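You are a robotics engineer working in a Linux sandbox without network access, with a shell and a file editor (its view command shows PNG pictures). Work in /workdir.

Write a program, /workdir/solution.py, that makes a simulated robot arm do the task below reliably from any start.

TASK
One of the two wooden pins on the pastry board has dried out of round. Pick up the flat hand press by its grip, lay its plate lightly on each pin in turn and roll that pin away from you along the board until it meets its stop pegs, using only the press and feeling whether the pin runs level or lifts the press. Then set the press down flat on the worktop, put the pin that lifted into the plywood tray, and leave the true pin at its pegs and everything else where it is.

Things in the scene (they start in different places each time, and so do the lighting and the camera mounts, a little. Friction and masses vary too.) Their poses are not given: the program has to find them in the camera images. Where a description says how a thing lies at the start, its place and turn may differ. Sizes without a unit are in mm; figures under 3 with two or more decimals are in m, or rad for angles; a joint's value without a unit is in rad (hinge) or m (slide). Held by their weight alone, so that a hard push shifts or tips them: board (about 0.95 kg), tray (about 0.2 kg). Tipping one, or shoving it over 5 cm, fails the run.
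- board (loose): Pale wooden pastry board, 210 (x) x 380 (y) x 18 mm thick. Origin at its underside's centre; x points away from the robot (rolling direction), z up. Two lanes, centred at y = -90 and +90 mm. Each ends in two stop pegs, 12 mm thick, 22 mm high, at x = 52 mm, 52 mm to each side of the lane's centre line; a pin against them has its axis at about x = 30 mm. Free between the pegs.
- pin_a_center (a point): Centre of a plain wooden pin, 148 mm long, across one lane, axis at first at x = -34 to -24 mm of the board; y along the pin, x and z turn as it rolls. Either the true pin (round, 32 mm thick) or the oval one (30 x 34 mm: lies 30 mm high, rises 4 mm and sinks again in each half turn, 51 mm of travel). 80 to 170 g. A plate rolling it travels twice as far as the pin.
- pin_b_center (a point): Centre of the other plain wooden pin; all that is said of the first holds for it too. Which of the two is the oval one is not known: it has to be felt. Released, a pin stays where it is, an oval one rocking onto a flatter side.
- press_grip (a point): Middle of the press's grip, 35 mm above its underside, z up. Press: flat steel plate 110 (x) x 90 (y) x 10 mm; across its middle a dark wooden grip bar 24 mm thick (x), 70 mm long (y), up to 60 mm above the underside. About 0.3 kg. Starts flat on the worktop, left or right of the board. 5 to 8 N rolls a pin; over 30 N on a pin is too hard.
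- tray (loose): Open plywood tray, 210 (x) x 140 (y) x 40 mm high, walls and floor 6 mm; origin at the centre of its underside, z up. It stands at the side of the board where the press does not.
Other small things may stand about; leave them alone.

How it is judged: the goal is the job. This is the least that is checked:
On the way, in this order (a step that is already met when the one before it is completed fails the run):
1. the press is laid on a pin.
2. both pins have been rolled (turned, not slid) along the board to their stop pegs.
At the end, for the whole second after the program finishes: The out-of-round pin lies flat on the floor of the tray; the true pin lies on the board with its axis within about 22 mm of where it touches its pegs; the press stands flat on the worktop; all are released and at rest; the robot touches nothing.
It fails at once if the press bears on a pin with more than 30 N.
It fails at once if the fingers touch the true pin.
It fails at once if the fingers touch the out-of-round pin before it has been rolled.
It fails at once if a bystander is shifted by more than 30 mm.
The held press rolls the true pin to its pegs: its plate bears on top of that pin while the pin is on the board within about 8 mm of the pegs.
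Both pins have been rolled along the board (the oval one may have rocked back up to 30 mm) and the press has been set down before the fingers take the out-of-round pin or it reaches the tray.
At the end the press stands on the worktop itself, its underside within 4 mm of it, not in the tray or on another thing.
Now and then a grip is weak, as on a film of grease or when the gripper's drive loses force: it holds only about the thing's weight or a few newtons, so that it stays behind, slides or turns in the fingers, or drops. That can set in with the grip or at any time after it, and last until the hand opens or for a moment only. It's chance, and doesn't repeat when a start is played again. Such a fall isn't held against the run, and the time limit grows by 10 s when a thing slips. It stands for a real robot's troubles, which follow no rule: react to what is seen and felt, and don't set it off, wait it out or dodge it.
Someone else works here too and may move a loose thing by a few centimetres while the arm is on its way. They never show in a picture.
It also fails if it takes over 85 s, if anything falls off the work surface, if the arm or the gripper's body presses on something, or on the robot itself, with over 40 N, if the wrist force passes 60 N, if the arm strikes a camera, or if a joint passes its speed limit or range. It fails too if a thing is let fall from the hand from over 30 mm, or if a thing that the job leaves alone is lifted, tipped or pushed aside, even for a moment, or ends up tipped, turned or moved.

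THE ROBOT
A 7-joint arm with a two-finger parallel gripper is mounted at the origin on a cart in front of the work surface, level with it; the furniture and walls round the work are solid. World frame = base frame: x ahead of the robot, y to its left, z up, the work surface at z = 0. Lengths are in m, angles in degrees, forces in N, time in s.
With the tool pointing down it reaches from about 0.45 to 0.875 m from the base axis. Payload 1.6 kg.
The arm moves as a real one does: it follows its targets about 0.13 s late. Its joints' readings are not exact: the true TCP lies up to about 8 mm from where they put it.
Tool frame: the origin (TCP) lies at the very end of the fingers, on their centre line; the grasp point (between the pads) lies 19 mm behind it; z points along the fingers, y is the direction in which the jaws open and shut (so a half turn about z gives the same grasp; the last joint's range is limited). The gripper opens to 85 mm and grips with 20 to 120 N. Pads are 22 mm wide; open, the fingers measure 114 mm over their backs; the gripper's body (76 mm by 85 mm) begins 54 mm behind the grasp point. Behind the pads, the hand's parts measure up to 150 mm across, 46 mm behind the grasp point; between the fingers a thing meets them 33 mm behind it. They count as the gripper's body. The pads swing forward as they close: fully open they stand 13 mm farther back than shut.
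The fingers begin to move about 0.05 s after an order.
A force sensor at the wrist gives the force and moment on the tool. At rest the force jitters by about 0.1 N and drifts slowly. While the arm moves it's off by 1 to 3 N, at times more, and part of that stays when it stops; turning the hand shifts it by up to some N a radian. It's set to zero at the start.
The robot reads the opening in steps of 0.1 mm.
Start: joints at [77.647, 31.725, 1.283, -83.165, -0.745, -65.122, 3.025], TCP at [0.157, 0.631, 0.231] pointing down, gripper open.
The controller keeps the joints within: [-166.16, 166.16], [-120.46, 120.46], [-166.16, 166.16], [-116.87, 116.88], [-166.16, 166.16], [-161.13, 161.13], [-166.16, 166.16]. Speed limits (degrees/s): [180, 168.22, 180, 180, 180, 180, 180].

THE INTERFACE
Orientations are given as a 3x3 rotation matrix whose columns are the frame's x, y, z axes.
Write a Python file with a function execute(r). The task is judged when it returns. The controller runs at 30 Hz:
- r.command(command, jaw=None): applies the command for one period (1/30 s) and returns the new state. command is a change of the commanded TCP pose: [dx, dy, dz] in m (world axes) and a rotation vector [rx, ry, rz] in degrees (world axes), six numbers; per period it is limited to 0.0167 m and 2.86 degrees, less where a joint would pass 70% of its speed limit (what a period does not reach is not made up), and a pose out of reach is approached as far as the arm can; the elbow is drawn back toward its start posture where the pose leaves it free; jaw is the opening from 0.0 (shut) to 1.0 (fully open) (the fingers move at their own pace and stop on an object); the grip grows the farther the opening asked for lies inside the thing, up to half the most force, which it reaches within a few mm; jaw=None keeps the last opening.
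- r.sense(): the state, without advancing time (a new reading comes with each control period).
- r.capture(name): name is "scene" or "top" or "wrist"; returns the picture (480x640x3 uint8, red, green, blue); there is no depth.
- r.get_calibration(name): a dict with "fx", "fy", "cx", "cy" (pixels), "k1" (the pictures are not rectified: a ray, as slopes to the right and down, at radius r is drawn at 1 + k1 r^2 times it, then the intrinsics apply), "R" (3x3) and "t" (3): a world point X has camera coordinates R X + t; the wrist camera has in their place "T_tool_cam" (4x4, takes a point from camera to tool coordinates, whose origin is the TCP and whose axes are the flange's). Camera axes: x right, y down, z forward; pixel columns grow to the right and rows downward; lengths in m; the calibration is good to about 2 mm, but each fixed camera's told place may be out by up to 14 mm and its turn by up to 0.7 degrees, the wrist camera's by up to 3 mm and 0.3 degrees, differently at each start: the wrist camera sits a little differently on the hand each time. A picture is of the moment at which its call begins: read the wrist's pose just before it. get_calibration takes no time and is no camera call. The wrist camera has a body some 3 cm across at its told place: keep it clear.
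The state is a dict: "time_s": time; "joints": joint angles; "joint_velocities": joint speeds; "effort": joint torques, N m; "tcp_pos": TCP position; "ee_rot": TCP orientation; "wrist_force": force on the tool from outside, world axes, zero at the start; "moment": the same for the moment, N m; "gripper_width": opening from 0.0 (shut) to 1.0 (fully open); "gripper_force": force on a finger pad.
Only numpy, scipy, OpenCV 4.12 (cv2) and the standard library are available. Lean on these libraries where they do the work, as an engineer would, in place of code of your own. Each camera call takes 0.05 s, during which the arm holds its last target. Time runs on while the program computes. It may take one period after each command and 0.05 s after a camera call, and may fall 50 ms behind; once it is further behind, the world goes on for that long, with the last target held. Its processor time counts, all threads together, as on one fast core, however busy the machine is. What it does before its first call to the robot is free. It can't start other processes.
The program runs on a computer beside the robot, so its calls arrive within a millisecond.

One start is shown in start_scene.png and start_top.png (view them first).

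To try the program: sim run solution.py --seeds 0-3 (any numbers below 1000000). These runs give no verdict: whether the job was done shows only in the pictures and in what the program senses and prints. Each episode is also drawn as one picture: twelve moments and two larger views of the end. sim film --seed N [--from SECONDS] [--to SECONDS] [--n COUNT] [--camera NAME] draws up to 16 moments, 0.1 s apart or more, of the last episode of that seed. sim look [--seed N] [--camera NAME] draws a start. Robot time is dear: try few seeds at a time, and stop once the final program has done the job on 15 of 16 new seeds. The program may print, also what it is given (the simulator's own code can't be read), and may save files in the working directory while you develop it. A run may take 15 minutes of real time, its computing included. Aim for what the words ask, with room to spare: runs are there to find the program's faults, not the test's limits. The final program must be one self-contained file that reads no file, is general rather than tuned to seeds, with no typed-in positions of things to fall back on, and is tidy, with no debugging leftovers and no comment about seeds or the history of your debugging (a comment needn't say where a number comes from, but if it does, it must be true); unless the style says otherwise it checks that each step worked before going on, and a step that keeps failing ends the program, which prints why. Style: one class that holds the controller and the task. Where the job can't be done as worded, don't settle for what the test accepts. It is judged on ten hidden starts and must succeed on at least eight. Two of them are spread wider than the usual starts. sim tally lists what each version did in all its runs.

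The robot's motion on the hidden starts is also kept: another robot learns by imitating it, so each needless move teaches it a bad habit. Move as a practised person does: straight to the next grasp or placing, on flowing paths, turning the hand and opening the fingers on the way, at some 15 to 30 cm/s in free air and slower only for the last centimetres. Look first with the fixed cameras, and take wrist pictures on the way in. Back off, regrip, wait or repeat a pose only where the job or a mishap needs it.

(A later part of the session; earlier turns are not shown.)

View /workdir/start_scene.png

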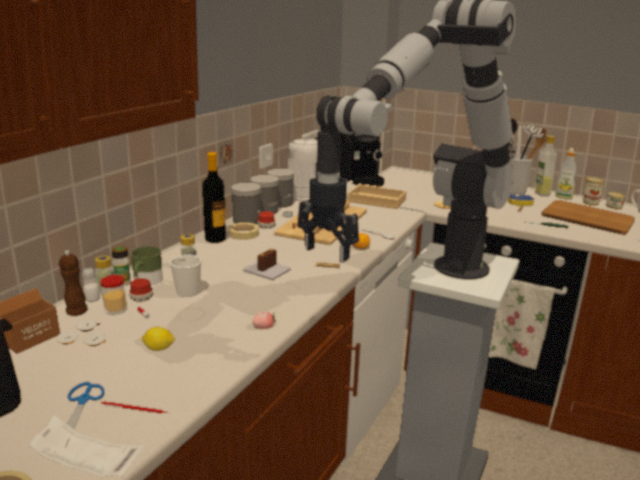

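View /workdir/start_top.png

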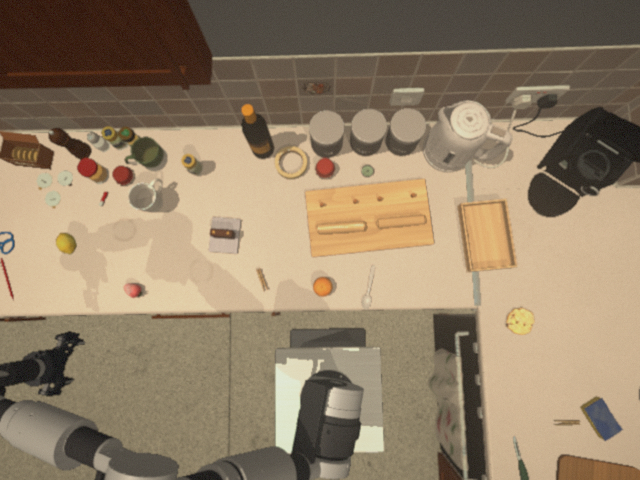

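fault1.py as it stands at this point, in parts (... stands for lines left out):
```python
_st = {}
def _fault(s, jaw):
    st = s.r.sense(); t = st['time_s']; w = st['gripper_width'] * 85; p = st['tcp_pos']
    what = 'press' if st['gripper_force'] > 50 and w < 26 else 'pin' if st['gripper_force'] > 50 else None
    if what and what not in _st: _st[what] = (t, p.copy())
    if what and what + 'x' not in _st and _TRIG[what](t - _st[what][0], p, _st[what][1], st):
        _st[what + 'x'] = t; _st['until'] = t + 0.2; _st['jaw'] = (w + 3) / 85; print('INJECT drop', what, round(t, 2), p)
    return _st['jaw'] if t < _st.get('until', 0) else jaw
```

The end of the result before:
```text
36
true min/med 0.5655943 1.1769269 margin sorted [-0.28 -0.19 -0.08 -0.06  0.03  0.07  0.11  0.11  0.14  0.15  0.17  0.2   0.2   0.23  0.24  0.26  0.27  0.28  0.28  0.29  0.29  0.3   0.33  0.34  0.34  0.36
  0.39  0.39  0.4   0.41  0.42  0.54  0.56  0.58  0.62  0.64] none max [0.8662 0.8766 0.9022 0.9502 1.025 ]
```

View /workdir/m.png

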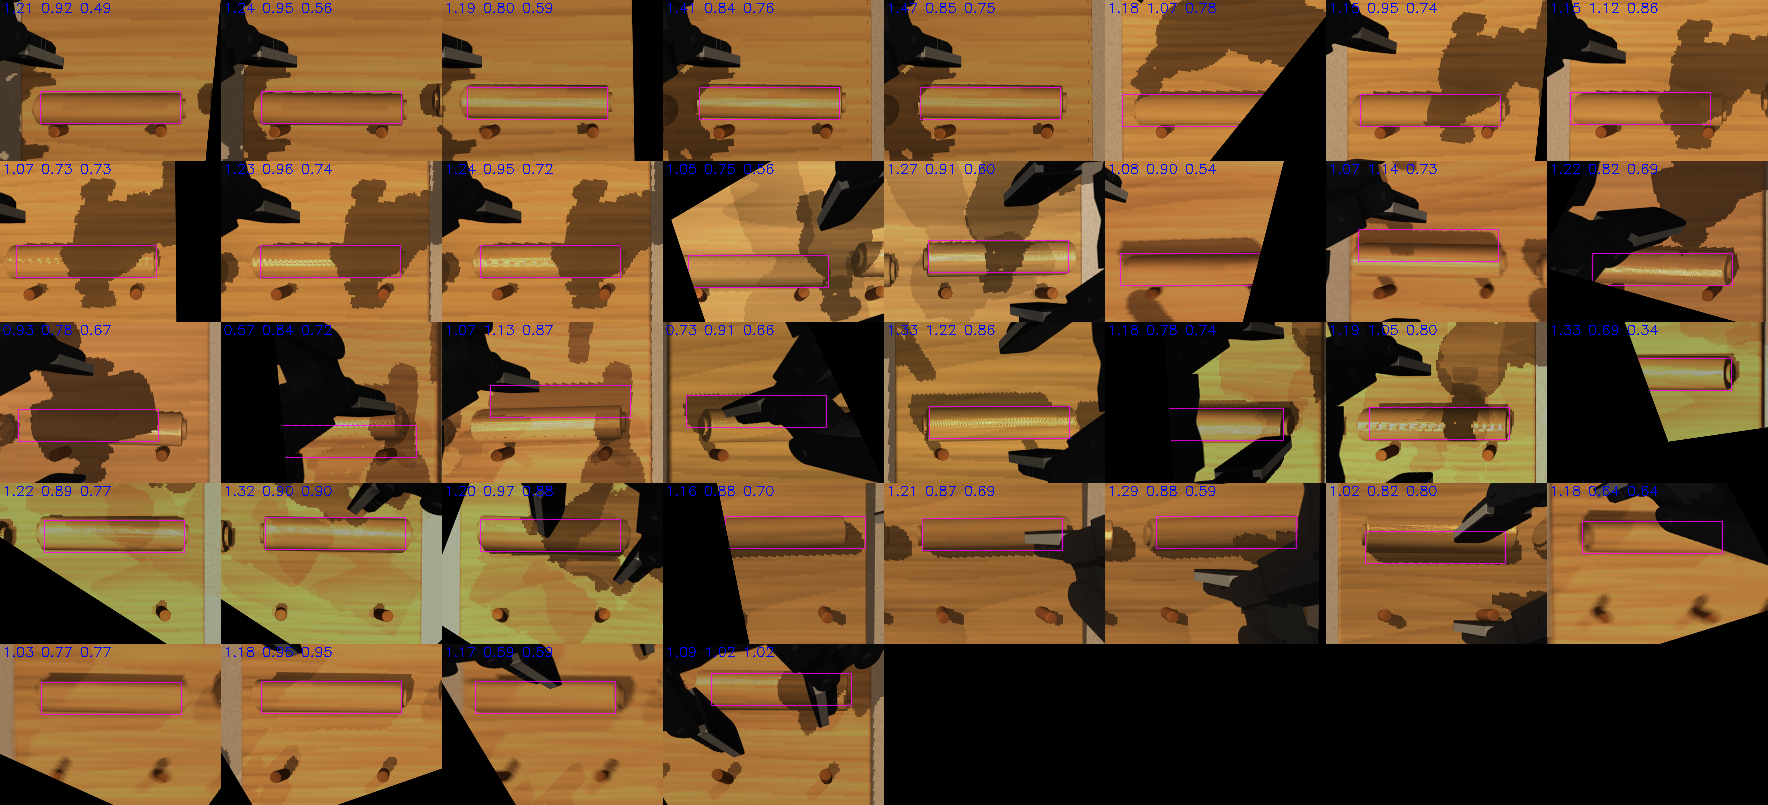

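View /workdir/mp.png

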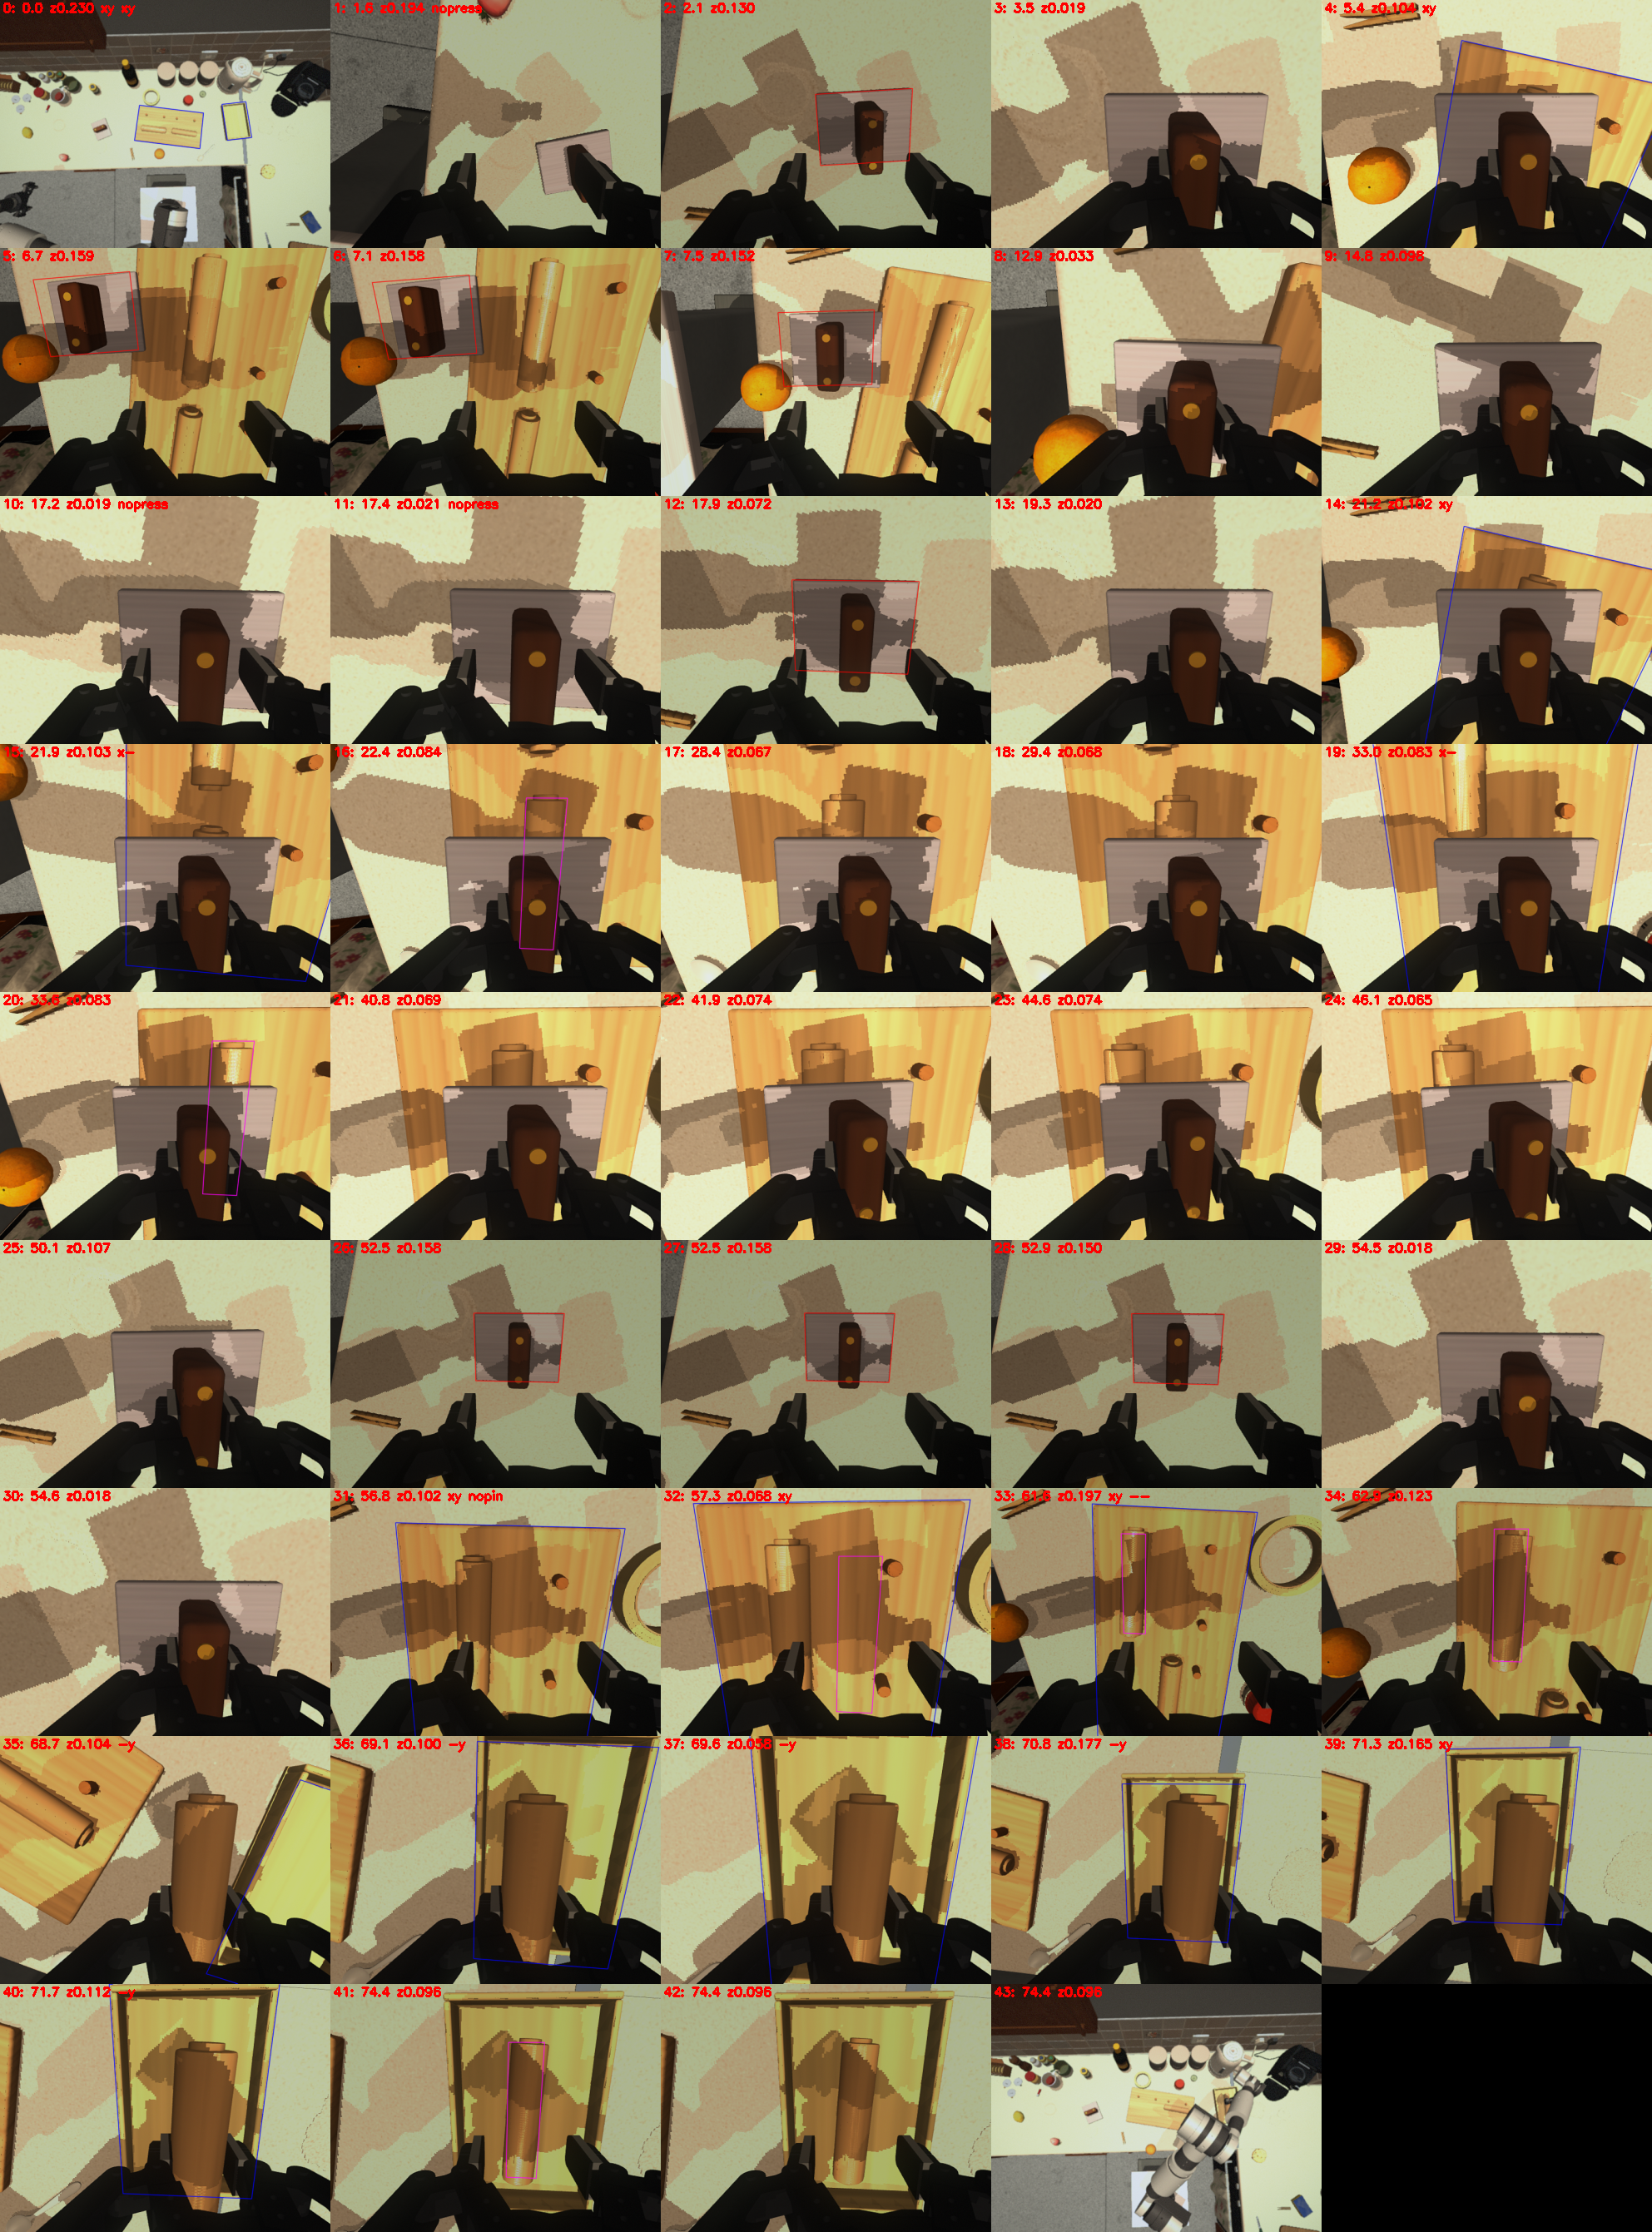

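```bash
cd /workdir; python3 show2.py data/e_220031.pkl 21 33 33 42; python3 -c "
from show import *
np.set_printoptions(precision=3,suppress=True,linewidth=200)
d=load('data/e_220031.pkl')
for c in d['calls']:
  if c[1] in('fit_box','find_pin') and c[0]<22: print(c[0],c[1],c[3])
for t in (4,13,17,22.4,24,26,34,36,38,57): i=np.searchsorted(d['t'],t); print(t,d['q'][i],d['p'][i],np.hypot(*d['p'][i,:2]))"
```

View /workdir/mt.png

```text
0 fit_box (array([ 0.484, -0.014,  0.   , -0.161]), array([ True,  True]))
0 fit_box (array([ 0.501, -0.403,  0.   ,  0.074]), array([ True,  True]))
4 fit_box (array([ 0.499, -0.024, -0.002, -0.146]), array([ True,  True]))
14 fit_box (array([ 0.498, -0.024, -0.002, -0.148]), array([ True,  True]))
15 fit_box (array([ 0.497, -0.024, -0.002, -0.169]), array([ True, False]))
16 find_pin [ 0.458 -0.108  0.016 -0.169]
19 fit_box (array([ 0.497, -0.024, -0.002, -0.147]), array([ True, False]))
20 find_pin [ 0.485  0.073  0.016 -0.147]
4 [ 38.881  42.98    1.319 -96.004  -1.34  -41.348 -70.856] [0.497 0.377 0.031] 0.6237199947716223
13 [  58.063   84.521  -84.233 -116.872   84.459  -83.481 -149.766] [0.362 0.087 0.033] 0.3719364464557
17 [ 56.734  55.837 -31.045 -83.769  32.559 -53.49  -96.237] [0.503 0.38  0.02 ] 0.63022195943127
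22.4 [   6.049   32.951  -20.627 -113.001   15.823  -40.713 -104.898] [ 0.442 -0.104  0.084] 0.45384187383202595
24 [   5.412   34.454  -19.982 -113.404   16.826  -38.679 -105.571] [ 0.443 -0.105  0.068] 0.4552486887144871
26 [   3.487   38.088  -18.356 -105.282   15.455  -42.893 -103.633] [ 0.499 -0.115  0.067] 0.5124186182074192
34 [  21.204   31.899  -12.203 -113.51    11.051  -39.448  -79.724] [0.459 0.073 0.076] 0.4643253703379315
36 [  20.686   33.014  -11.897 -112.84    11.38   -38.982  -80.148] [0.465 0.073 0.068] 0.47061910423539743
38 [  16.556   36.999  -10.07  -103.719    9.44   -43.868  -80.355] [0.53  0.063 0.069] 0.5340638057063279
57 [  14.946   34.34    -7.795 -103.22     6.668  -46.438  -78.017] [0.534 0.063 0.094] 0.5376165398965997
```

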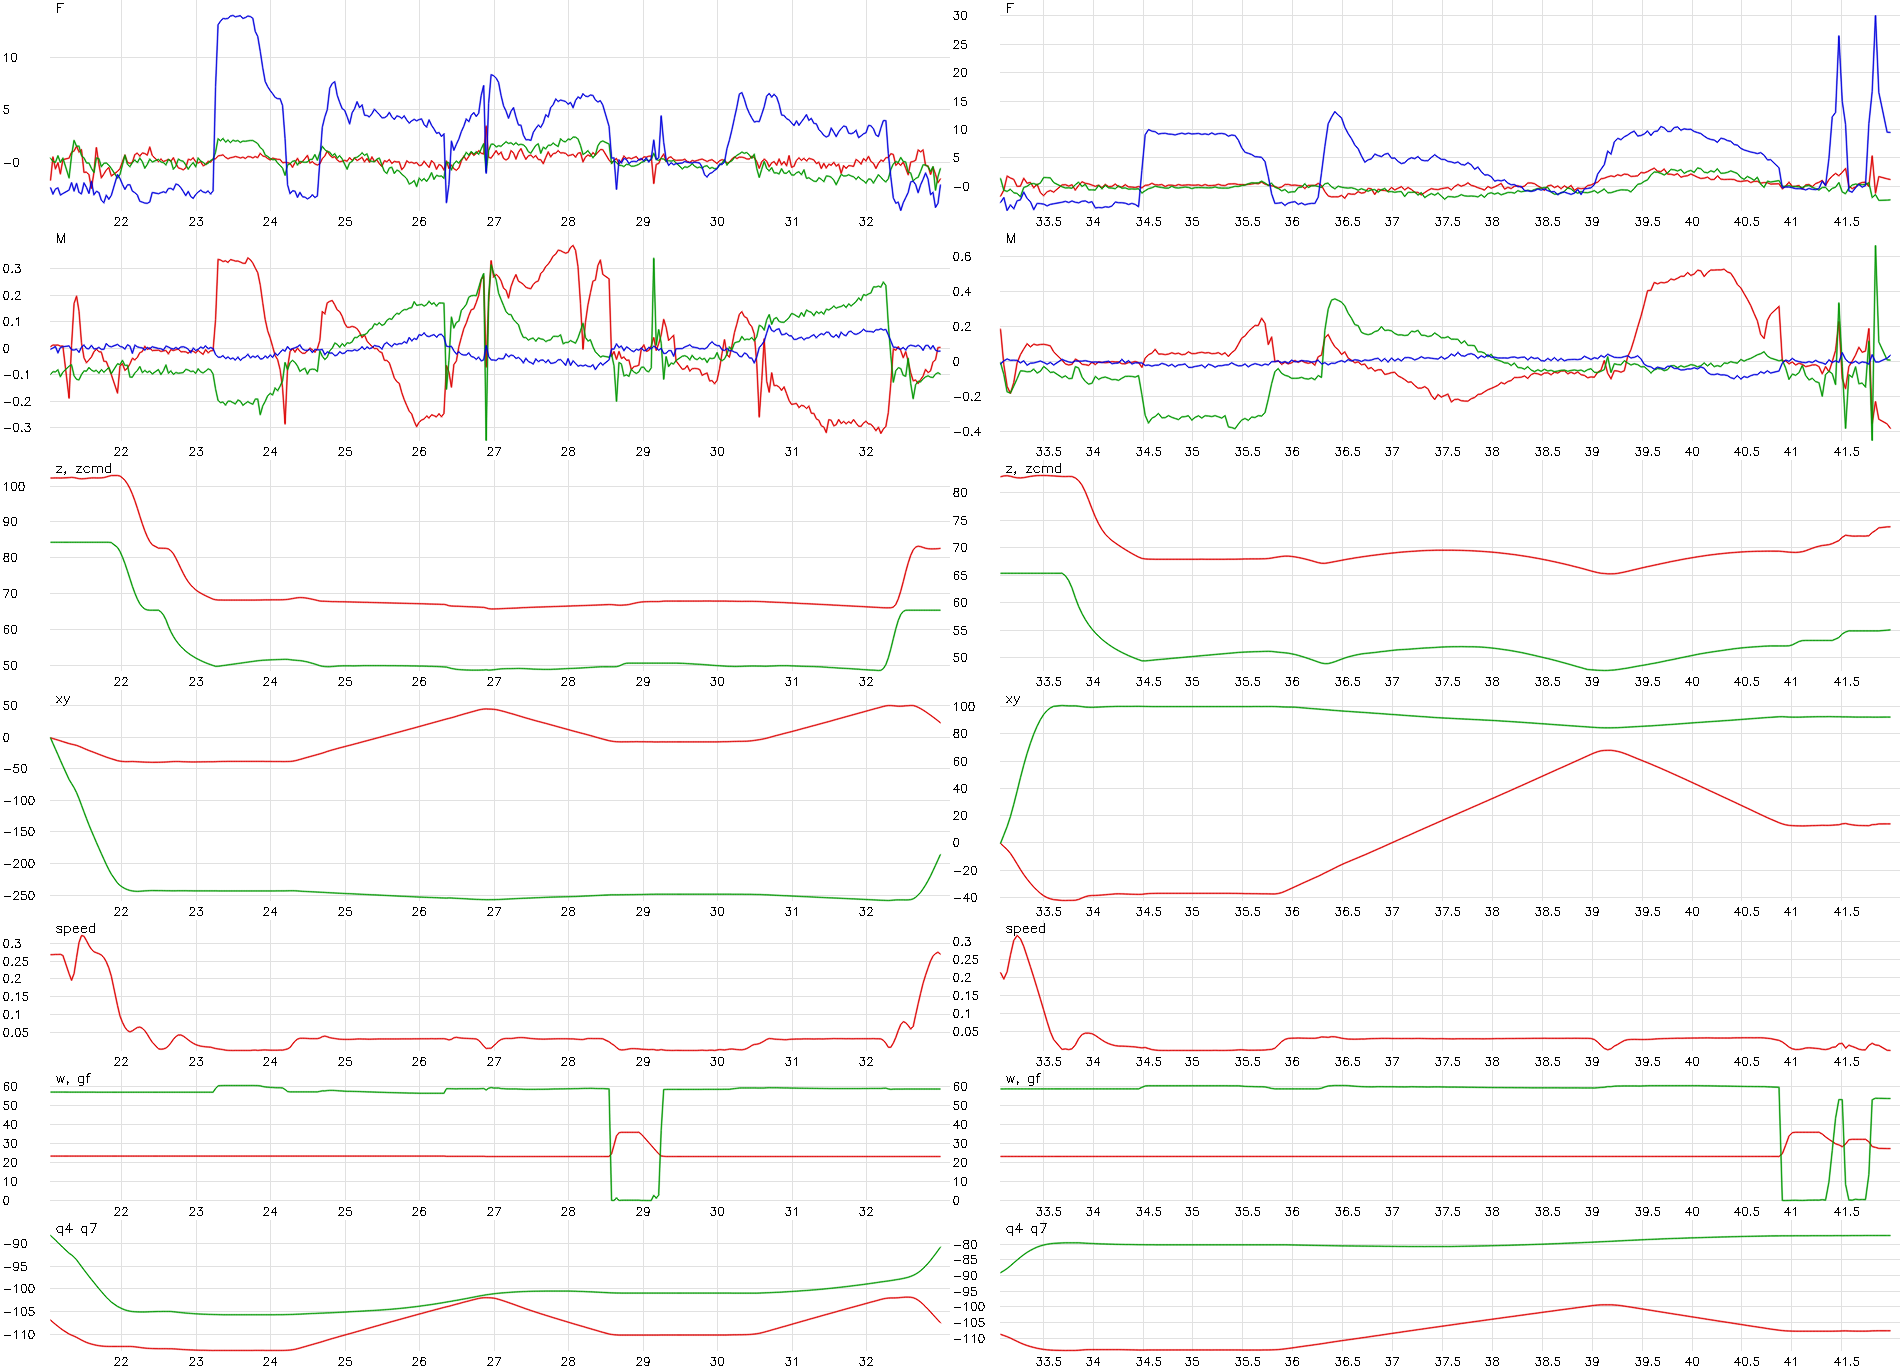

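```bash
cd /workdir; python3 - <<'E'
s=open('solution.py').read()
i=s.index("def find_pin(view")
s=s[:i]+'''def find_pin(view, guess, reach, trust):
    """Pose of the pin that lies along a guess; a match loses `trust` per m that it is off the guess."""
    scores, points = pin_scores(view, guess, reach, 0.001)
    merit = scores - trust * np.linalg.norm(points[..., :2] - guess[:2], axis=-1)
    best = np.unravel_index(merit.argmax(), merit.shape)
    return np.r_[points[best][:2], guess[2:]] if scores[best] > PIN_LIKENESS else None


def find_stray_pin(view, guess, reach, max_turn, other_pin=None):
    """Pose of a pin that may have been knocked away from a guess and turned, and is not the other pin."""
    best_score, best_pose = PIN_LIKENESS, None
    for yaw in np.radians(np.arange(-max_turn, max_turn, 3)):
        scores, points = pin_scores(view, shifted(guess, yaw=yaw), reach, 0.002)
        if other_pin is not None:
            scores[covers(other_pin, PIN, points, 0.01)] = 0
        if scores.max() > best_score:
            best_score = scores.max()
            best_pose = np.r_[points.reshape(-1, 3)[scores.argmax(), :2], guess[2], guess[3] + yaw]
    return best_pose


# ---------------------------------------------------------------- the controller and the task

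class PinSorter:
    def __init__(self, robot):
        self.robot = robot
        self.state = robot.sense()
        self.recent = deque([self.state], maxlen=14)
        self.goal = hand_pose(self.state)       # where the hand will be when all strokes have ended
        self.strokes = []
        self.sent = deque([self.goal.copy() for _ in range(5)], maxlen=5)
        self.opening = JAW_RANGE

        self.held = None                        # "press", "pin" or None
        self.hang = 0.0                         # of the held thing's underside below the TCP
        self.rivet_in_hand = None
        self.mind_grip_until = 0.0              # up to this time a weak grip stops the carrying
        self.loose = False                      # the held thing has slid, or may sit aslant
        self.astray = False                     # the thing to be picked up has to be searched for

        self.board = self.tray = self.press = self.press_home = self.tray_from_board = None
        self.worktop_z = 0.0                    # as the arm's joints put it
        self.pin_x = dict.fromkeys(LANES, PIN_START_X)
        self.unrolled = set(LANES)
        self.pins_disturbed = False
        self.lifting = dict.fromkeys(LANES, 0.0)    # above zero for a pin that lifts the press
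        self.oval = self.true_lane = None

    # ------------------------------------------------------------ the job

    def run_job(self):
        try:
            self.attempt(self.find_things)
            self.attempt(self.test_pins)
            self.choose_oval()
            self.attempt(self.move_oval_to_tray)
            print("Done.")
        except RuntimeError as failure:
            print(f"Giving up: {failure}.")

    def attempt(self, step):
        for tries_left in reversed(range(TRIES)):
            try:
                return step()
            except RuntimeError as mishap:
                self.halt()
                if not tries_left:
                    raise RuntimeError(f"{step.__name__} keeps failing: {mishap}") from mishap
                print(f"{self.now:.1f} s: {mishap}; trying again.")

    def find_things(self):
        self.board, self.tray, self.press = survey(self.look("top"))
        self.tray_from_board = self.tray - self.board

    def test_pins(self):
        """Roll both pins with the press, the farther one first, and put the press back.

        After a mishap the press is put back early, the pins are looked at, and it is taken anew.
        """
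        while self.unrolled or self.held or self.astray or self.pins_disturbed:
            if self.held and self.unrolled and not (self.loose or self.pins_disturbed):
                press_side = to_local(self.board, self.press_home[:3])[1]
                self.roll_pin(min(self.unrolled, key=lambda lane: LANES[lane] * press_side))
            elif self.held:
                self.set_press_down()
            elif self.pins_disturbed and not self.astray:
                self.inspect_pins()
            else:
                self.pick_up_press()

    def choose_oval(self):
        self.true_lane, lane = sorted(LANES, key=self.lifting.get)
        if self.lifting[lane] - self.lifting[self.true_lane] < 0.0007:
            raise RuntimeError("the two pins felt alike")
        self.pin_x[lane] = PIN_START_X + OVAL_HALF_TURN
        self.oval = self.pin_pose(lane)
        print(f"The {lane} pin is out of round.")

    def move_oval_to_tray(self):
        if self.held and self.loose:
            self.feel_down(self.oval[2] + self.hang, 0.012)
            self.release(PIN_OPENING)
        if not self.held:
            if self.astray:
                self.search_for_oval()
                if covers(self.tray, TRAY, corners(self.oval, PIN * [0.5, 1, 1]), -0.002).all():
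                    return
            self.pick_up_oval()
        self.lay_oval_in_tray()

    # ------------------------------------------------------------ handling the press

    def pick_up_press(self):
        searching = self.astray
        self.opening = PRESS_OPENING

        def watch(view, reach=0.07):
            found = find_press(view, self.press, reach, 0.05 if searching else 0.02)
            if found is not None:
                self.press = found
            return found is not None

        def over_grip():
            return shifted(self.press, z=GRIP[2] + (0.04 if searching else 0.015), yaw=np.pi / 2)

        if searching and not watch(self.overlook(over_grip(), 0.16), 0.14):
            raise RuntimeError("the press is not to be seen")
        self.astray = True
        if not self.approach(over_grip, self.goal[2], watch, (0.95, 0.5)):
            raise RuntimeError("the press is not where it was")
        if self.press_home is None:
            self.press_home = self.press.copy()
            self.worktop_z = self.board[2] = self.press[2]
        aslant = searching and abs(self.press[2] - self.worktop_z) > 0.007
        self.grasp("press", self.press[2], PRESS_HANG, gently=aslant)
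        self.loose = aslant
        self.rivet_in_hand = self.held_rivet(self.look())

    def held_rivet(self, view):
        """The held press's nearer rivet in the hand's frame, as it appears if the press has not slid."""
        spots = find_rivets(view, shifted(view.hand, RIVET_SPACING / 2, 0.0, RIVET_HEIGHT - self.hang), 0.022)
        return max(to_local(view.hand, spots[:2]), key=lambda spot: spot[0]) if spots else None

    def measure_slide(self, view):
        """How far the press has newly slid down in the fingers, from its rivet's shift; `hang` follows."""
        rivet = self.held_rivet(view)
        if rivet is None or self.rivet_in_hand is None:
            return 0.0
        eye = to_local(view.hand, view.eye)
        slide = (eye[2] - rivet[2]) * (rivet[0] - self.rivet_in_hand[0]) / (eye[0] - self.rivet_in_hand[0])
        if abs(slide) < 0.002:
            return 0.0
        self.hang = np.clip(self.hang + slide, PLATE[2], GRIP[2])
        return slide

    def set_press_down(self):
        """Put the press back where it stood, or as near to that as the board now allows."""
        away = 0.005 * np.sign(to_local(self.board, self.press_home[:3])[1]) * turn(self.board[3])[:, 1]
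        while covers(self.board, BOARD, corners(self.press_home, PLATE), 0.005).any():
            self.press_home[:3] += away

        def over_home():
            return shifted(self.press_home, z=self.hang + 0.04, yaw=np.pi / 2)

        def watch(view):
            if abs(self.measure_slide(view)) > 0.003:
                self.loose = True
            return True

        self.mind_grip_until = 0.0
        if np.linalg.norm(self.goal[:2] - self.press_home[:2]) > 0.008:
            self.approach(over_home, self.worktop_z + CARRY_HEIGHT + self.hang, watch, (0.5,))
        self.feel_down(self.worktop_z + self.hang, 0.025 * self.loose)
        gap = self.state["tcp_pos"][2] - self.hang - self.worktop_z
        self.astray = gap > 0.005 and not self.loose
        self.release(PRESS_OPENING)
        self.press = self.press_home.copy()
        if self.astray:
            raise RuntimeError(f"the press met something {1000 * gap:.0f} mm above the worktop")

    # ------------------------------------------------------------ rolling

    def pin_pose(self, lane):
        return shifted(self.board, self.pin_x[lane], LANES[lane], BOARD[2])

    def plate_x(self, state):
        return to_local(self.board, state["tcp_pos"])[0]

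    def roll_pin(self, lane):
        """Lay the press on a pin and roll it to its pegs, with a new grip on the way if the press slides."""
        self.carry_press_to_pin(lane)
        self.pins_disturbed = True              # until the roll has ended well
        unloaded = self.feel_down(self.worktop_z + BOARD[2] + PIN[2] + self.hang)
        for slack in (0.009, 0.014, None):
            if self.roll_while_grip_holds(lane, unloaded):
                break
            if slack is None:
                raise RuntimeError("the press keeps sliding in the fingers")
            self.regrip_on_pin(lane, unloaded, slack)
        self.pins_disturbed = False

    def carry_press_to_pin(self, lane):
        """Bring the front half of the plate over a pin, so that its middle passes the pin half way."""
        clear = self.worktop_z + BOARD[2] + PIN[2] + 0.018

        def over_pin():
            lead = np.clip((PIN_STOP_X - self.pin_x[lane]) / 2, 0.0, 0.04)
            pose = shifted(self.board, self.pin_x[lane] - lead, LANES[lane], 0.0, np.pi / 2)
            while np.linalg.norm(pose[:2]) < INNER_REACH and to_local(self.board, pose[:3])[0] < self.pin_x[lane]:
                pose[:3] += 0.001 * turn(self.board[3])[:, 0]
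            pose[2] = clear + self.hang
            return pose

        def watch(view):
            if abs(self.measure_slide(view)) > 0.003:
                self.loose = True
                self.pins_disturbed = bool(covers(self.board, BOARD, view.hand[:3], 0.05))
                raise RuntimeError("the press has slid in the fingers")
            self.board, seen = fit_box(view, self.board, BOARD, 0.06)
            return seen[0]

        self.mind_grip_until = np.inf
        if covers(self.board, BOARD, self.goal[:3]):
            in_sight = self.approach(over_pin, clear + self.hang, watch, (0.6,))
        else:
            in_sight = self.approach(over_pin, self.worktop_z + CARRY_HEIGHT + self.hang, watch, (1.2, 0.55))
        if not in_sight:
            raise RuntimeError("the board's edge is not in sight")

    def bear(self, lane, unloaded, speed):
        """One period of pressing on a pin while moving along the board; returns the load and the drag.

        The drag is the share of the load that resists the plate and is not explained by the slope
        that the plate is climbing: next to nothing while the pin rolls, friction once it is stopped.
        The load is corrected mainly on the move, because at rest the arm's joints stick.
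        """
        ahead, left = turn(self.board[3]).T[:2]
        before = self.recent[-4]
        advance = self.plate_x(self.state) - self.plate_x(before)
        slope = np.clip((self.state["tcp_pos"][2] - before["tcp_pos"][2]) / max(advance, 0.002), -0.15, 0.15)
        load = self.state["wrist_force"][2] - unloaded.force
        lever = (self.state["moment"] - unloaded.moment) @ left / max(load, 3.0)
        drag = (lever - self.plate_x(self.state) + self.pin_x[lane]) / SENSOR_TO_PLATE - slope
        pace = min(abs(advance) / (3 * PERIOD) / ROLL_SPEED, 1.0)
        climb = (0.0001 + 0.0005 * pace) * (load - ROLL_FORCE) + 0.5 * slope * pace * max(speed, 0.0)
        self.goal[:3] += (speed * ahead + [0.0, 0.0, np.clip(climb, -0.01, 0.015)]) * PERIOD
        self.tick()
        self.pin_x[lane] += (self.plate_x(self.state) - self.plate_x(self.recent[-2])) / 2
        return load, drag

    def roll_while_grip_holds(self, lane, unloaded):
        """Roll under a steady load until the pegs are felt or the plate ends, noting how the press rises.

        Returns False, noting nothing, once the hand's height no longer tells the plate's.
        """
        heights, start_x = [self.state["tcp_pos"][2]], self.plate_x(self.state)
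        speed = dragged = overhang = 0.0
        while dragged < 0.007 and self.pin_x[lane] < PIN_STOP_X + 0.009 and overhang < 0.049:
            if self.grip_is_weak() or heights[-1] < heights[0] - 0.002:
                return False
            speed = min(speed + 0.1 * PERIOD, ROLL_SPEED)
            _, drag = self.bear(lane, unloaded, speed)
            heights.append(self.state["tcp_pos"][2])
            stopped = drag > 0.1 and self.pin_x[lane] > PIN_STOP_X - 0.012
            dragged = dragged + speed * PERIOD if stopped else 0.0
            overhang = self.plate_x(self.state) - min(self.pin_x[lane], PIN_STOP_X)

        lift, travel = np.ptp(heights), self.plate_x(self.state) - start_x
        self.lifting[lane] += lift - 0.025 * min(travel, 2 * OVAL_HALF_TURN)
        print(f"The {lane} pin lifted the press by {1000 * lift:.1f} mm over {1000 * travel:.0f} mm.")
        if dragged < 0.003 and self.pin_x[lane] < PIN_STOP_X + 0.006:
            self.pin_x[lane] = min(self.pin_x[lane], PIN_STOP_X - 0.005)
        else:
            self.pin_x[lane] = PIN_STOP_X
            self.unrolled.remove(lane)
        return True

    def regrip_on_pin(self, lane, unloaded, slack):
        """Roll the pin under the middle of the plate, and take a new grip while it carries the press."""
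        print(f"{self.now:.1f} s: the press slides in the fingers; taking a new grip.")
        lowest = self.worktop_z + BOARD[2] + PIN[2] + PLATE[2] - 0.009
        deadline, speed, self.loose = self.now + 4.0, 0.0, True
        while True:
            ahead = self.pin_x[lane] - self.plate_x(self.state)
            speed += np.clip(np.clip(8 * ahead, -ROLL_SPEED, ROLL_SPEED) - speed, -0.005, 0.005)
            load, drag = self.bear(lane, unloaded, speed)
            if abs(ahead) < 0.002 and load > 2.0 and abs(drag) < 0.12:
                break
            if self.now > deadline or self.state["tcp_pos"][2] < lowest:
                raise RuntimeError("the press does not balance on the pin")
        self.opening = GRIP[0] + slack
        self.goal[2] += 0.001
        self.pause(0.27)
        self.close(gently=True)
        self.measure_slide(self.look())
        self.loose = False

    def inspect_pins(self):
        """See where the pins lie after a mishap; one that is short of its pegs has to be rolled again."""
        view = self.overlook(shifted(self.board, -0.02), 0.2)
        self.board, _ = fit_box(view, self.board, BOARD, 0.06)
        for lane, lane_y in LANES.items():
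            pin = find_stray_pin(view, shifted(self.board, -0.02, lane_y, BOARD[2]), (0.07, 0.04), 45)
            if pin is None:
                raise RuntimeError(f"the {lane} pin is not to be seen in its lane")
            self.pin_x[lane] = min(to_local(self.board, pin[:3])[0], PIN_STOP_X)
            if self.pin_x[lane] < PIN_STOP_X - 0.016:
                self.unrolled.add(lane)
        self.pins_disturbed = False

    # ------------------------------------------------------------ handling the oval pin

    def pick_up_oval(self):
        searched = self.astray
        on_board = to_local(self.board, self.oval[:3])
        self.opening = PIN_OPENING

        def watch(view):
            if not searched:
                self.board, _ = fit_box(view, self.board, BOARD, 0.06)
                self.oval = shifted(self.board, *on_board)
            found = find_pin(view, self.oval, (0.03, 0.008), 20.0)
            if found is not None:
                self.oval = found
            return found is not None

        def over_pin():
            return shifted(self.oval, z=PIN[2] + 0.02, yaw=np.pi / 2)

        self.astray = True
        if not self.approach(over_pin, self.worktop_z + CARRY_HEIGHT + 0.02, watch, (0.5,)):
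            raise RuntimeError("the oval pin is not where it was")
        span = to_world(self.oval, np.outer(np.linspace(-1, 1, 11), [self.opening / 2 + 0.012, 0, 0]))
        if covers(self.pin_pose(self.true_lane), PIN, span, 0.016).any():
            raise RuntimeError("the oval pin cannot be taken without touching the true one")
        self.grasp("pin", self.oval[2], PIN_HANG, gently=searched)

    def lay_oval_in_tray(self):
        expected = self.tray = self.board + self.tray_from_board
        seen = np.zeros(2, bool)

        def watch(view):
            """The tray's ends are often out of sight; its sides do if they are where the top camera put them."""
            self.tray, seen_now = fit_box(view, self.tray, TRAY, 0.06)
            seen[:] |= seen_now
            return seen.all() or (seen[1] and abs(to_local(expected, self.tray[:3])[1]) < 0.012)

        def over_tray():
            return shifted(self.tray, z=TRAY[2] + self.hang + 0.015)

        if not self.approach(over_tray, self.worktop_z + CARRY_HEIGHT + 0.02, watch, (0.9, 0.5)):
            if not watch(self.overlook(shifted(self.goal, 0.02, 0.04), 0.18)):
                raise RuntimeError("the tray is not to be seen")
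            self.approach(over_tray, self.goal[2], watch, ())
        floor = self.tray[2] + TRAY_WALL + self.hang
        self.feel_down(floor, 0.007)
        gap = self.state["tcp_pos"][2] - floor
        if gap > 0.028:
            raise RuntimeError("the pin met the tray's rim")
        self.release(PIN[0] + 0.022)
        self.oval = shifted(self.tray, z=TRAY_WALL, yaw=np.pi / 2)
        self.stroke([0.0, 0.0, 0.09, 0.0], 0.2)
        self.move()
        if gap > 0.008 and find_pin(self.look(), self.oval, (0.048, 0.024), 3.0) is None:
            self.astray = True
            raise RuntimeError("the pin is not seen lying in the tray")

    def search_for_oval(self):
        self.opening = PIN_OPENING
        view = self.overlook(np.r_[self.oval[:3], self.goal[3]], 0.2)
        self.board, _ = fit_box(view, self.board, BOARD, 0.03)
        self.tray, _ = fit_box(view, self.board + self.tray_from_board, TRAY, 0.06)
        guess = np.r_[self.oval[:2], self.worktop_z + BOARD[2] / 2, 0.0]
        found = find_stray_pin(view, guess, (0.15, 0.15), 90, self.pin_pose(self.true_lane))
        if found is None:
            raise RuntimeError("the oval pin is not to be seen")
        found[2] = self.worktop_z + max(BOARD[2] * covers(self.board, BOARD, found[:3]),
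                                        TRAY_WALL * covers(self.tray, TRAY, found[:3]))
        self.oval = found

    # ------------------------------------------------------------ the hand

    def grasp(self, name, underside, hang, gently):
        """Lower the open fingers round a thing and close them; gently if it may be lying aslant."""
        self.await_arrival()
        drop = underside + hang - self.goal[2]
        if gently:
            quick = self.stroke([0.0, 0.0, min(drop + 0.03, 0.0), 0.0], 0.08)
            self.stroke([0.0, 0.0, max(drop, -0.03), 0.0], 0.02, max(quick - 0.3, 0.0))
        else:
            self.stroke([0.0, 0.0, drop, 0.0], LOWER_SPEED)
        while self.time_to_go() > 0:
            self.tick()
            if self.feels_contact(4.0):
                self.halt()
                self.goal[2] = self.state["tcp_pos"][2] + 0.005
                if not gently:
                    raise RuntimeError(f"the fingers met something on the way down to the {name}")
        self.pause(0.07)
        for _ in range(2):
            self.close(gently)
            excess = self.state["gripper_width"] * JAW_RANGE - THICKNESS[name]
            if -0.005 < excess < 0.012 and (gently or not self.grip_is_weak()):
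                self.held, self.hang, self.astray = name, hang, False
                self.mind_grip_until = 0.0 if gently else self.now + 0.6
                return
            self.release(THICKNESS[name] + 0.025)
        raise RuntimeError(f"the grip on the {name} is not sound")

    def close(self, gently):
        """Shut the fingers.  Gently is slowly, with the hand rising if they force the thing down."""
        unloaded = self.state["wrist_force"][2]
        while gently and self.opening > 0.018 and self.state["gripper_force"] < SOUND_GRIP:
            self.opening -= 0.001 if self.state["gripper_force"] < 1.0 else 0.0004
            push = self.state["wrist_force"][2] - unloaded
            self.goal[2] += np.clip(0.001 * (push - 6.0), 0.0, 0.02) * PERIOD
            self.tick()
        self.opening, deadline = 0.0, self.now + 0.6
        while self.state["gripper_force"] < SOUND_GRIP and self.now < deadline:
            self.tick()
        self.pause(0.07)

    def release(self, opening):
        self.held, self.loose, self.opening = None, False, opening
        self.pause(0.27)

    def grip_is_weak(self):
        return all(self.recent[-k]["gripper_force"] < SOUND_GRIP for k in (1, 2))

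    def check_hold(self):
        """Notice that the fingers have closed through what they held, and note where it fell."""
        if self.held and self.state["gripper_width"] * JAW_RANGE < THICKNESS[self.held] - 0.008:
            name, self.held, self.loose, self.astray = self.held, None, False, True
            where = shifted(hand_pose(self.state), yaw=np.pi / 2)
            where[2] = self.worktop_z + BOARD[2] / 2
            if name == "pin":
                self.oval = where
            else:
                self.press = where
                self.pins_disturbed |= bool(covers(self.board, BOARD, where[:3], 0.04))
            raise RuntimeError(f"the {name} slipped out of the fingers")

    # ------------------------------------------------------------ seeing and feeling

    def look(self, camera="wrist"):
        state = self.robot.sense()
        image = self.robot.capture(camera)
        hidden = hand_boxes(state["gripper_width"] * JAW_RANGE, self.held, self.hang) if camera == "wrist" else ()
        return make_view(image, self.robot.get_calibration(camera), state, hidden)

    def overlook(self, pose, height):
        """Take a wrist picture from high above a pose of the hand, for a wide view."""
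        place = pose[:2] * max(INNER_REACH / np.linalg.norm(pose[:2]), 1.0)
        self.travel(np.r_[place, self.worktop_z + height, pose[3]], self.worktop_z + height)
        self.move()
        self.pause(0.1)
        return self.look()

    def unloaded_reading(self):
        """The wrist sensor's reading of a moment ago, before any touch that has just begun."""
        earlier = list(self.recent)[:-3]
        return SimpleNamespace(force=np.median([state["wrist_force"][2] for state in earlier]),
                               moment=np.median([state["moment"] for state in earlier], axis=0))

    def feels_contact(self, force):
        """Whether something pushes up on the hand, allowing for the sensor's noise at speed."""
        speed = np.linalg.norm(self.recent[-1]["tcp_pos"] - self.recent[-4]["tcp_pos"]) / (3 * PERIOD)
        return self.state["wrist_force"][2] - self.unloaded_reading().force > force + 40 * speed

    def feel_down(self, expected, doubt=0.0):
        """Lower the hand, slowing to a creep within doubt of the expected height, until its load touches.

        Returns the wrist sensor's reading from before the touch.
        """
        speed, creep = 0.0, min(TOUCH_SPEED + doubt, 0.016)
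        while not self.feels_contact(1.5):
            gap = max(self.goal[2] - expected - doubt, 0.0)
            speed = min(speed + 0.4 * PERIOD, creep + 1.5 * gap + 180 * gap ** 2, LOWER_SPEED)
            self.goal[2] -= speed * PERIOD
            if self.goal[2] < expected - doubt - 0.012:
                raise RuntimeError(f"the {self.held} met nothing where it should have")
            self.tick()
        self.halt()
        self.goal[2] = max(self.goal[2], self.state["tcp_pos"][2] - 0.001)
        return self.unloaded_reading()

    # ------------------------------------------------------------ moving

    @property
    def now(self):
        return self.robot.sense()["time_s"]

    def approach(self, target, height, watch, look_times):
        """Travel to target(), steering by wrist pictures that watch() gets at given times before arrival.

        Returns whether watch() recognised what it looks for, while the hand is still slowing, so
        that the next move flows on.  If it has not by then, the hand stops for one more picture.
        """
        def look_and_steer():
            found = watch(self.look())
            change = target() - self.goal
            change[3] = nearest_half_turn(change[3], 0.0)
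            self.stroke(change, 0.2, at_least=min(self.time_to_go(), 0.6))
            return found

        self.travel(target(), height)
        recognised = not look_times
        for time_to_go in look_times:
            self.move(time_to_go)
            recognised |= look_and_steer()
        if not recognised:
            self.move()
            recognised = look_and_steer()
        self.move(0.42)
        return recognised

    def travel(self, goal, height):
        """Plan overlapping strokes: up to a height, across while keeping clear of the base, and down.

        Of the goal's two headings, half a turn apart, the nearer one that the wrist allows is taken.
        """
        outward = np.arctan2(goal[1], goal[0])
        headings = [yaw for yaw in nearest_half_turn(goal[3], outward) + np.pi * np.arange(-1, 2)
                    if abs(yaw - outward) < WRIST_RANGE]
        heading = min(headings, key=lambda yaw: abs(yaw - self.goal[3]) + 0.2 * abs(yaw - outward))
        delay, rise = 0.0, max(height, goal[2]) - self.goal[2]
        if rise > 0.002:
            delay = 0.5 * self.stroke([0.0, 0.0, rise, 0.0], 0.2)
        start, end = self.goal[:2], goal[:2]
        share = np.linspace(0.1, 0.9, 9)
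        radii = np.linalg.norm(start + np.outer(share, end - start), axis=1)
        shortfall = min(INNER_REACH + 0.03, np.linalg.norm(start), np.linalg.norm(end)) - radii
        bow = max(np.max(shortfall / (4 * share * (1 - share))), 0.0) * (start + end) / np.linalg.norm(start + end)
        across = self.stroke(np.r_[end - start, 0.0, heading - self.goal[3]], TRAVEL_SPEED, delay, bow=np.r_[bow, 0, 0])
        drop = self.goal[2] - goal[2]
        if drop > 0.002:
            down = RAMP_TIME + drop / LOWER_SPEED
            self.stroke([0.0, 0.0, -drop, 0.0], LOWER_SPEED, delay + max(across + 0.35 - down, 0.0), at_least=down)

    def stroke(self, change, speed, delay=0.0, at_least=0.0, bow=0.0):
        """Add a smooth move on top of those under way; returns its duration."""
        ramp_time = RAMP_TIME
        cruise = max(np.linalg.norm(change[:3]) / speed, abs(change[3]) / TURN_SPEED, at_least - ramp_time)
        if cruise < ramp_time:
            cruise = ramp_time = max(np.sqrt(cruise * ramp_time), at_least / 2, 0.1)
        self.strokes.append(SimpleNamespace(start=self.now + delay, duration=cruise + ramp_time,
                                            ramp_time=ramp_time, change=np.asarray(change), bow=bow))
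        self.goal = self.goal + change
        return cruise + ramp_time

    def time_to_go(self):
        return max((stroke.start + stroke.duration - self.now for stroke in self.strokes), default=0.0)

    def move(self, time_to_go=0.0):
        """Carry out the planned strokes until only the given time of them is left, one period at least."""
        while True:
            self.tick()
            if self.held and self.now < self.mind_grip_until and self.grip_is_weak():
                self.loose, self.mind_grip_until = True, 0.0
                raise RuntimeError(f"the grip on the {self.held} has gone weak")
            if self.time_to_go() <= time_to_go:
                return

    def await_arrival(self):
        """Close to the base the arm has to swing its elbow aside; see that it gets there."""
        if np.linalg.norm(self.goal[:2]) < INNER_REACH - 0.005:
            self.move()
            deadline = self.now + 3.0
            while np.linalg.norm((hand_pose(self.state) - self.goal)[:3]) > 0.005:
                if self.now > deadline:
                    raise RuntimeError("the place is out of reach")
                self.tick()

    def pause(self, duration):
        for _ in range(round(duration / PERIOD)):
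            self.tick()

    def halt(self):
        self.strokes = []
        self.goal = self.sent[-1].copy()

    def tick(self):
        """Command one period of the planned motion."""
        time = self.now + PERIOD
        self.strokes = [stroke for stroke in self.strokes if stroke.start + stroke.duration > time]
        pose = self.goal.copy()
        for stroke in self.strokes:
            done = progress(time - stroke.start, stroke.duration, stroke.ramp_time)
            pose += (done - 1) * stroke.change + 4 * done * (1 - done) * stroke.bow
        step = pose - self.sent[-1]
        step[:3] *= 0.012 / max(np.linalg.norm(step[:3]), 0.012)
        step[3] = np.clip(step[3], -0.048, 0.048)
        self.sent.append(self.sent[-1] + step)
        tilt = np.degrees(np.cross(self.state["ee_rot"][:, 2], [0.0, 0.0, -1.0]))[:2]
        righting = 0.08 * (tilt - np.clip(tilt, -0.25, 0.25))
        self.state = self.robot.command([*step[:3], *righting, np.degrees(step[3])], self.opening / JAW_RANGE)
        self.recent.append(self.state)
        self.make_up_lost_motion()
        self.check_hold()

    def make_up_lost_motion(self):
        """The arm drops what it cannot reach in a period; keep the record of what was sent true to it."""
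        error = hand_pose(self.state) - self.sent[0]
        error[3] = nearest_half_turn(error[3], 0.0)
        scale = [1, 1, 1, 0.2]
        if np.linalg.norm(error * scale) > 0.004 + np.linalg.norm((self.sent[-1] - self.sent[0]) * scale):
            for pose in self.sent:
                pose += 0.2 * error


def execute(r):
    PinSorter(r).run_job()
'''
s=s.replace("def pin_scores(view, guess, reach, step=0.001):","def pin_scores(view, guess, reach, step):").replace("TURN_SPEED = 1.2\n","TURN_SPEED = 1.2\nRAMP_TIME = 0.45\n").replace("TRIES = 5\n","PIN_LIKENESS = 0.88             # least score of a real pin in clear view\nTRIES = 5\n")
open('solution.py','w').write(s)
s=open('fault1.py').read()
s=s.replace("'pin' if st['gripper_force'] > 50 else None","'pin' if st['gripper_force'] > 50 and 31 < w < 35 else None").replace("t + 0.2; _st['jaw'] = (w + 3)","t + 0.3; _st['jaw'] = (w + 3)")
open('fault1.py','w').write(s)
E
python3 - <<'E'
import glob,sys; sys.path.insert(0,'/workdir')
from show import *
for f in sorted(glob.glob('/workdir/data/[bce]_*')):
    d=load(f); t=np.degrees(np.hypot(d['R'][:,0,2],d['R'][:,1,2])); print(f,t.max().round(2),t[-1].round(2))
E
cp fault1.py fC.py; cat >> fC.py <<'E'
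# the pin falls on its way to the tray
_TRIG = dict(press=lambda *a: False, pin=lambda dt, p, p0, st: np.linalg.norm(p[:2]-p0[:2]) > 0.15)
E
./go.sh g 7,8,14 fC.py
```

```text
/workdir/data/b_022364.pkl 0.41 0.18
/workdir/data/b_628476.pkl 0.35 0.18
/workdir/data/b_873747.pkl 0.36 0.18
/workdir/data/c_335119.pkl 0.4 0.18
/workdir/data/c_642840.pkl 0.41 0.21
/workdir/data/c_768196.pkl 0.33 0.16
/workdir/data/e_220031.pkl 4.67 3.64
seed 7: stopped at 37.83 s: the force at the wrist passed 60 N (37.83 s, 1.29 s of it while the program computed)
  peaks (forces smoothed over 0.04 s; joint_speed as a share of its limit): {'wrist_N': 65.1, 'joint_speed': 0.33}
  printed:
    The right pin lifted the press by 0.2 mm over 119 mm.
    The left pin lifted the press by 4.1 mm over 130 mm.
    The left pin is out of round.
    INJECT drop pin 25.19 [ 0.5393 -0.0963  0.1088]
    25.7 s: the pin slipped out of the fingers; trying again.
    28.9 s: the oval pin is not where it was; trying again.
    32.2 s: the oval pin is not where it was; trying again.
    35.3 s: the oval pin is not where it was; trying again.
    Traceback (most recent call last):
      File "/workdir/dev.py", line 991, in execute
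        try: _inner(L)
             ~~~~~~^^^
      File "/workdir/dev.py", line 965, in execute
        PinSorter(r).run_job()
        ~~~~~~~~~~~~~~~~~~~~^^
      File "/workdir/dev.py", line 409, in run_job
        self.attempt(self.move_oval_to_tray)
        ~~~~~~~~~~~~^^^^^^^^^^^^^^^^^^^^^^^^
      File "/workdir/dev.py", line 417, in attempt
        return step()
      File "/workdir/dev.py", line 461, in move_oval_to_tray
        self.pick_up_oval()
        ~~~~~~~~~~~~~~~~~^^
      File "/workdir/dev.py", line 684, in pick_up_oval
        if not self.approach(over_pin, self.worktop_z + CARRY_HEIGHT + 0.02, watch, (0.5,)):
               ~~~~~~~~~~~~~^^^^^^^^^^^^^^^^^^^^^^^^^^^^^^^^^^^^^^^^^^^^^^^^^^^^^^^^^^^^^^^
      File "/workdir/dev.py", line 862, in approach
        self.move(time_to_go)
        ~~~~~~~~~^^^^^^^^^^^^
      File "/workdir/dev.py", line 910, in move
        self.tick()
        ~~~~~~~~~^^
      File "/workdir/dev.py", line 949, in tick
        self.state = self.robot.command([*step[:3], *righting, np.degrees(step[3])], self.opening / JAW_RANGE)
                     ~~~~~~~~~~~~~~~~~~^^^^^^^^^^^^^^^^^^^^^^^^^^^^^^^^^^^^^^^^^^^^^^^^^^^^^^^^^^^^^^^^^^^^^^^
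      File "/workdir/dev.py", line 978, in command
        st = s.r.command(c, _fault(s, jaw)); s.log.append((s.cum, jaw, st)); return st
    Over: ended
    
    LOG data/g_639989.pkl end 37.8
    Exception ignored in: <_io.TextIOWrapper mode='rw' encoding='UTF-8'>
    Traceback (most recent call last):
    BrokenPipeError: [Errno 32] Broken pipe
seed 8: ran (43.43 s, 0.52 s of it while the program computed)
  peaks (forces smoothed over 0.04 s; joint_speed as a share of its limit): {'wrist_N': 23.19, 'joint_speed': 0.37}; upsets: ['press was moved 16 mm at 1.7 s']
  printed:
    The right pin lifted the press by 4.1 mm over 119 mm.
    The right pin lifted the press by 0.3 mm over 3 mm.
    The left pin lifted the press by 0.2 mm over 118 mm.
    The right pin is out of round.
    26.4 s: the grip on the pin has gone weak; trying again.
    INJECT drop pin 30.93 [ 0.5001 -0.1293  0.1078]
    31.4 s: the pin slipped out of the fingers; trying again.
    Done.
    LOG data/g_592762.pkl end 42.0
seed 14: ran (38.99 s, 0.46 s of it while the program computed)
  peaks (forces smoothed over 0.04 s; joint_speed as a share of its limit): {'wrist_N': 12.34, 'joint_speed': 0.45}
  printed:
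    The left pin lifted the press by 0.2 mm over 122 mm.
    The right pin lifted the press by 4.1 mm over 124 mm.
    The right pin is out of round.
    INJECT drop pin 28.18 [0.5822 0.0624 0.1096]
    28.6 s: the pin slipped out of the fingers; trying again.
    Done.
    LOG data/g_775698.pkl end 37.5
seed 7 drawn, picture: /workdir/pics/film_21_7.png
seed 8 drawn, picture: /workdir/pics/film_21_8.png
seed 14 drawn, picture: /workdir/pics/film_21_14.png
3 run
```

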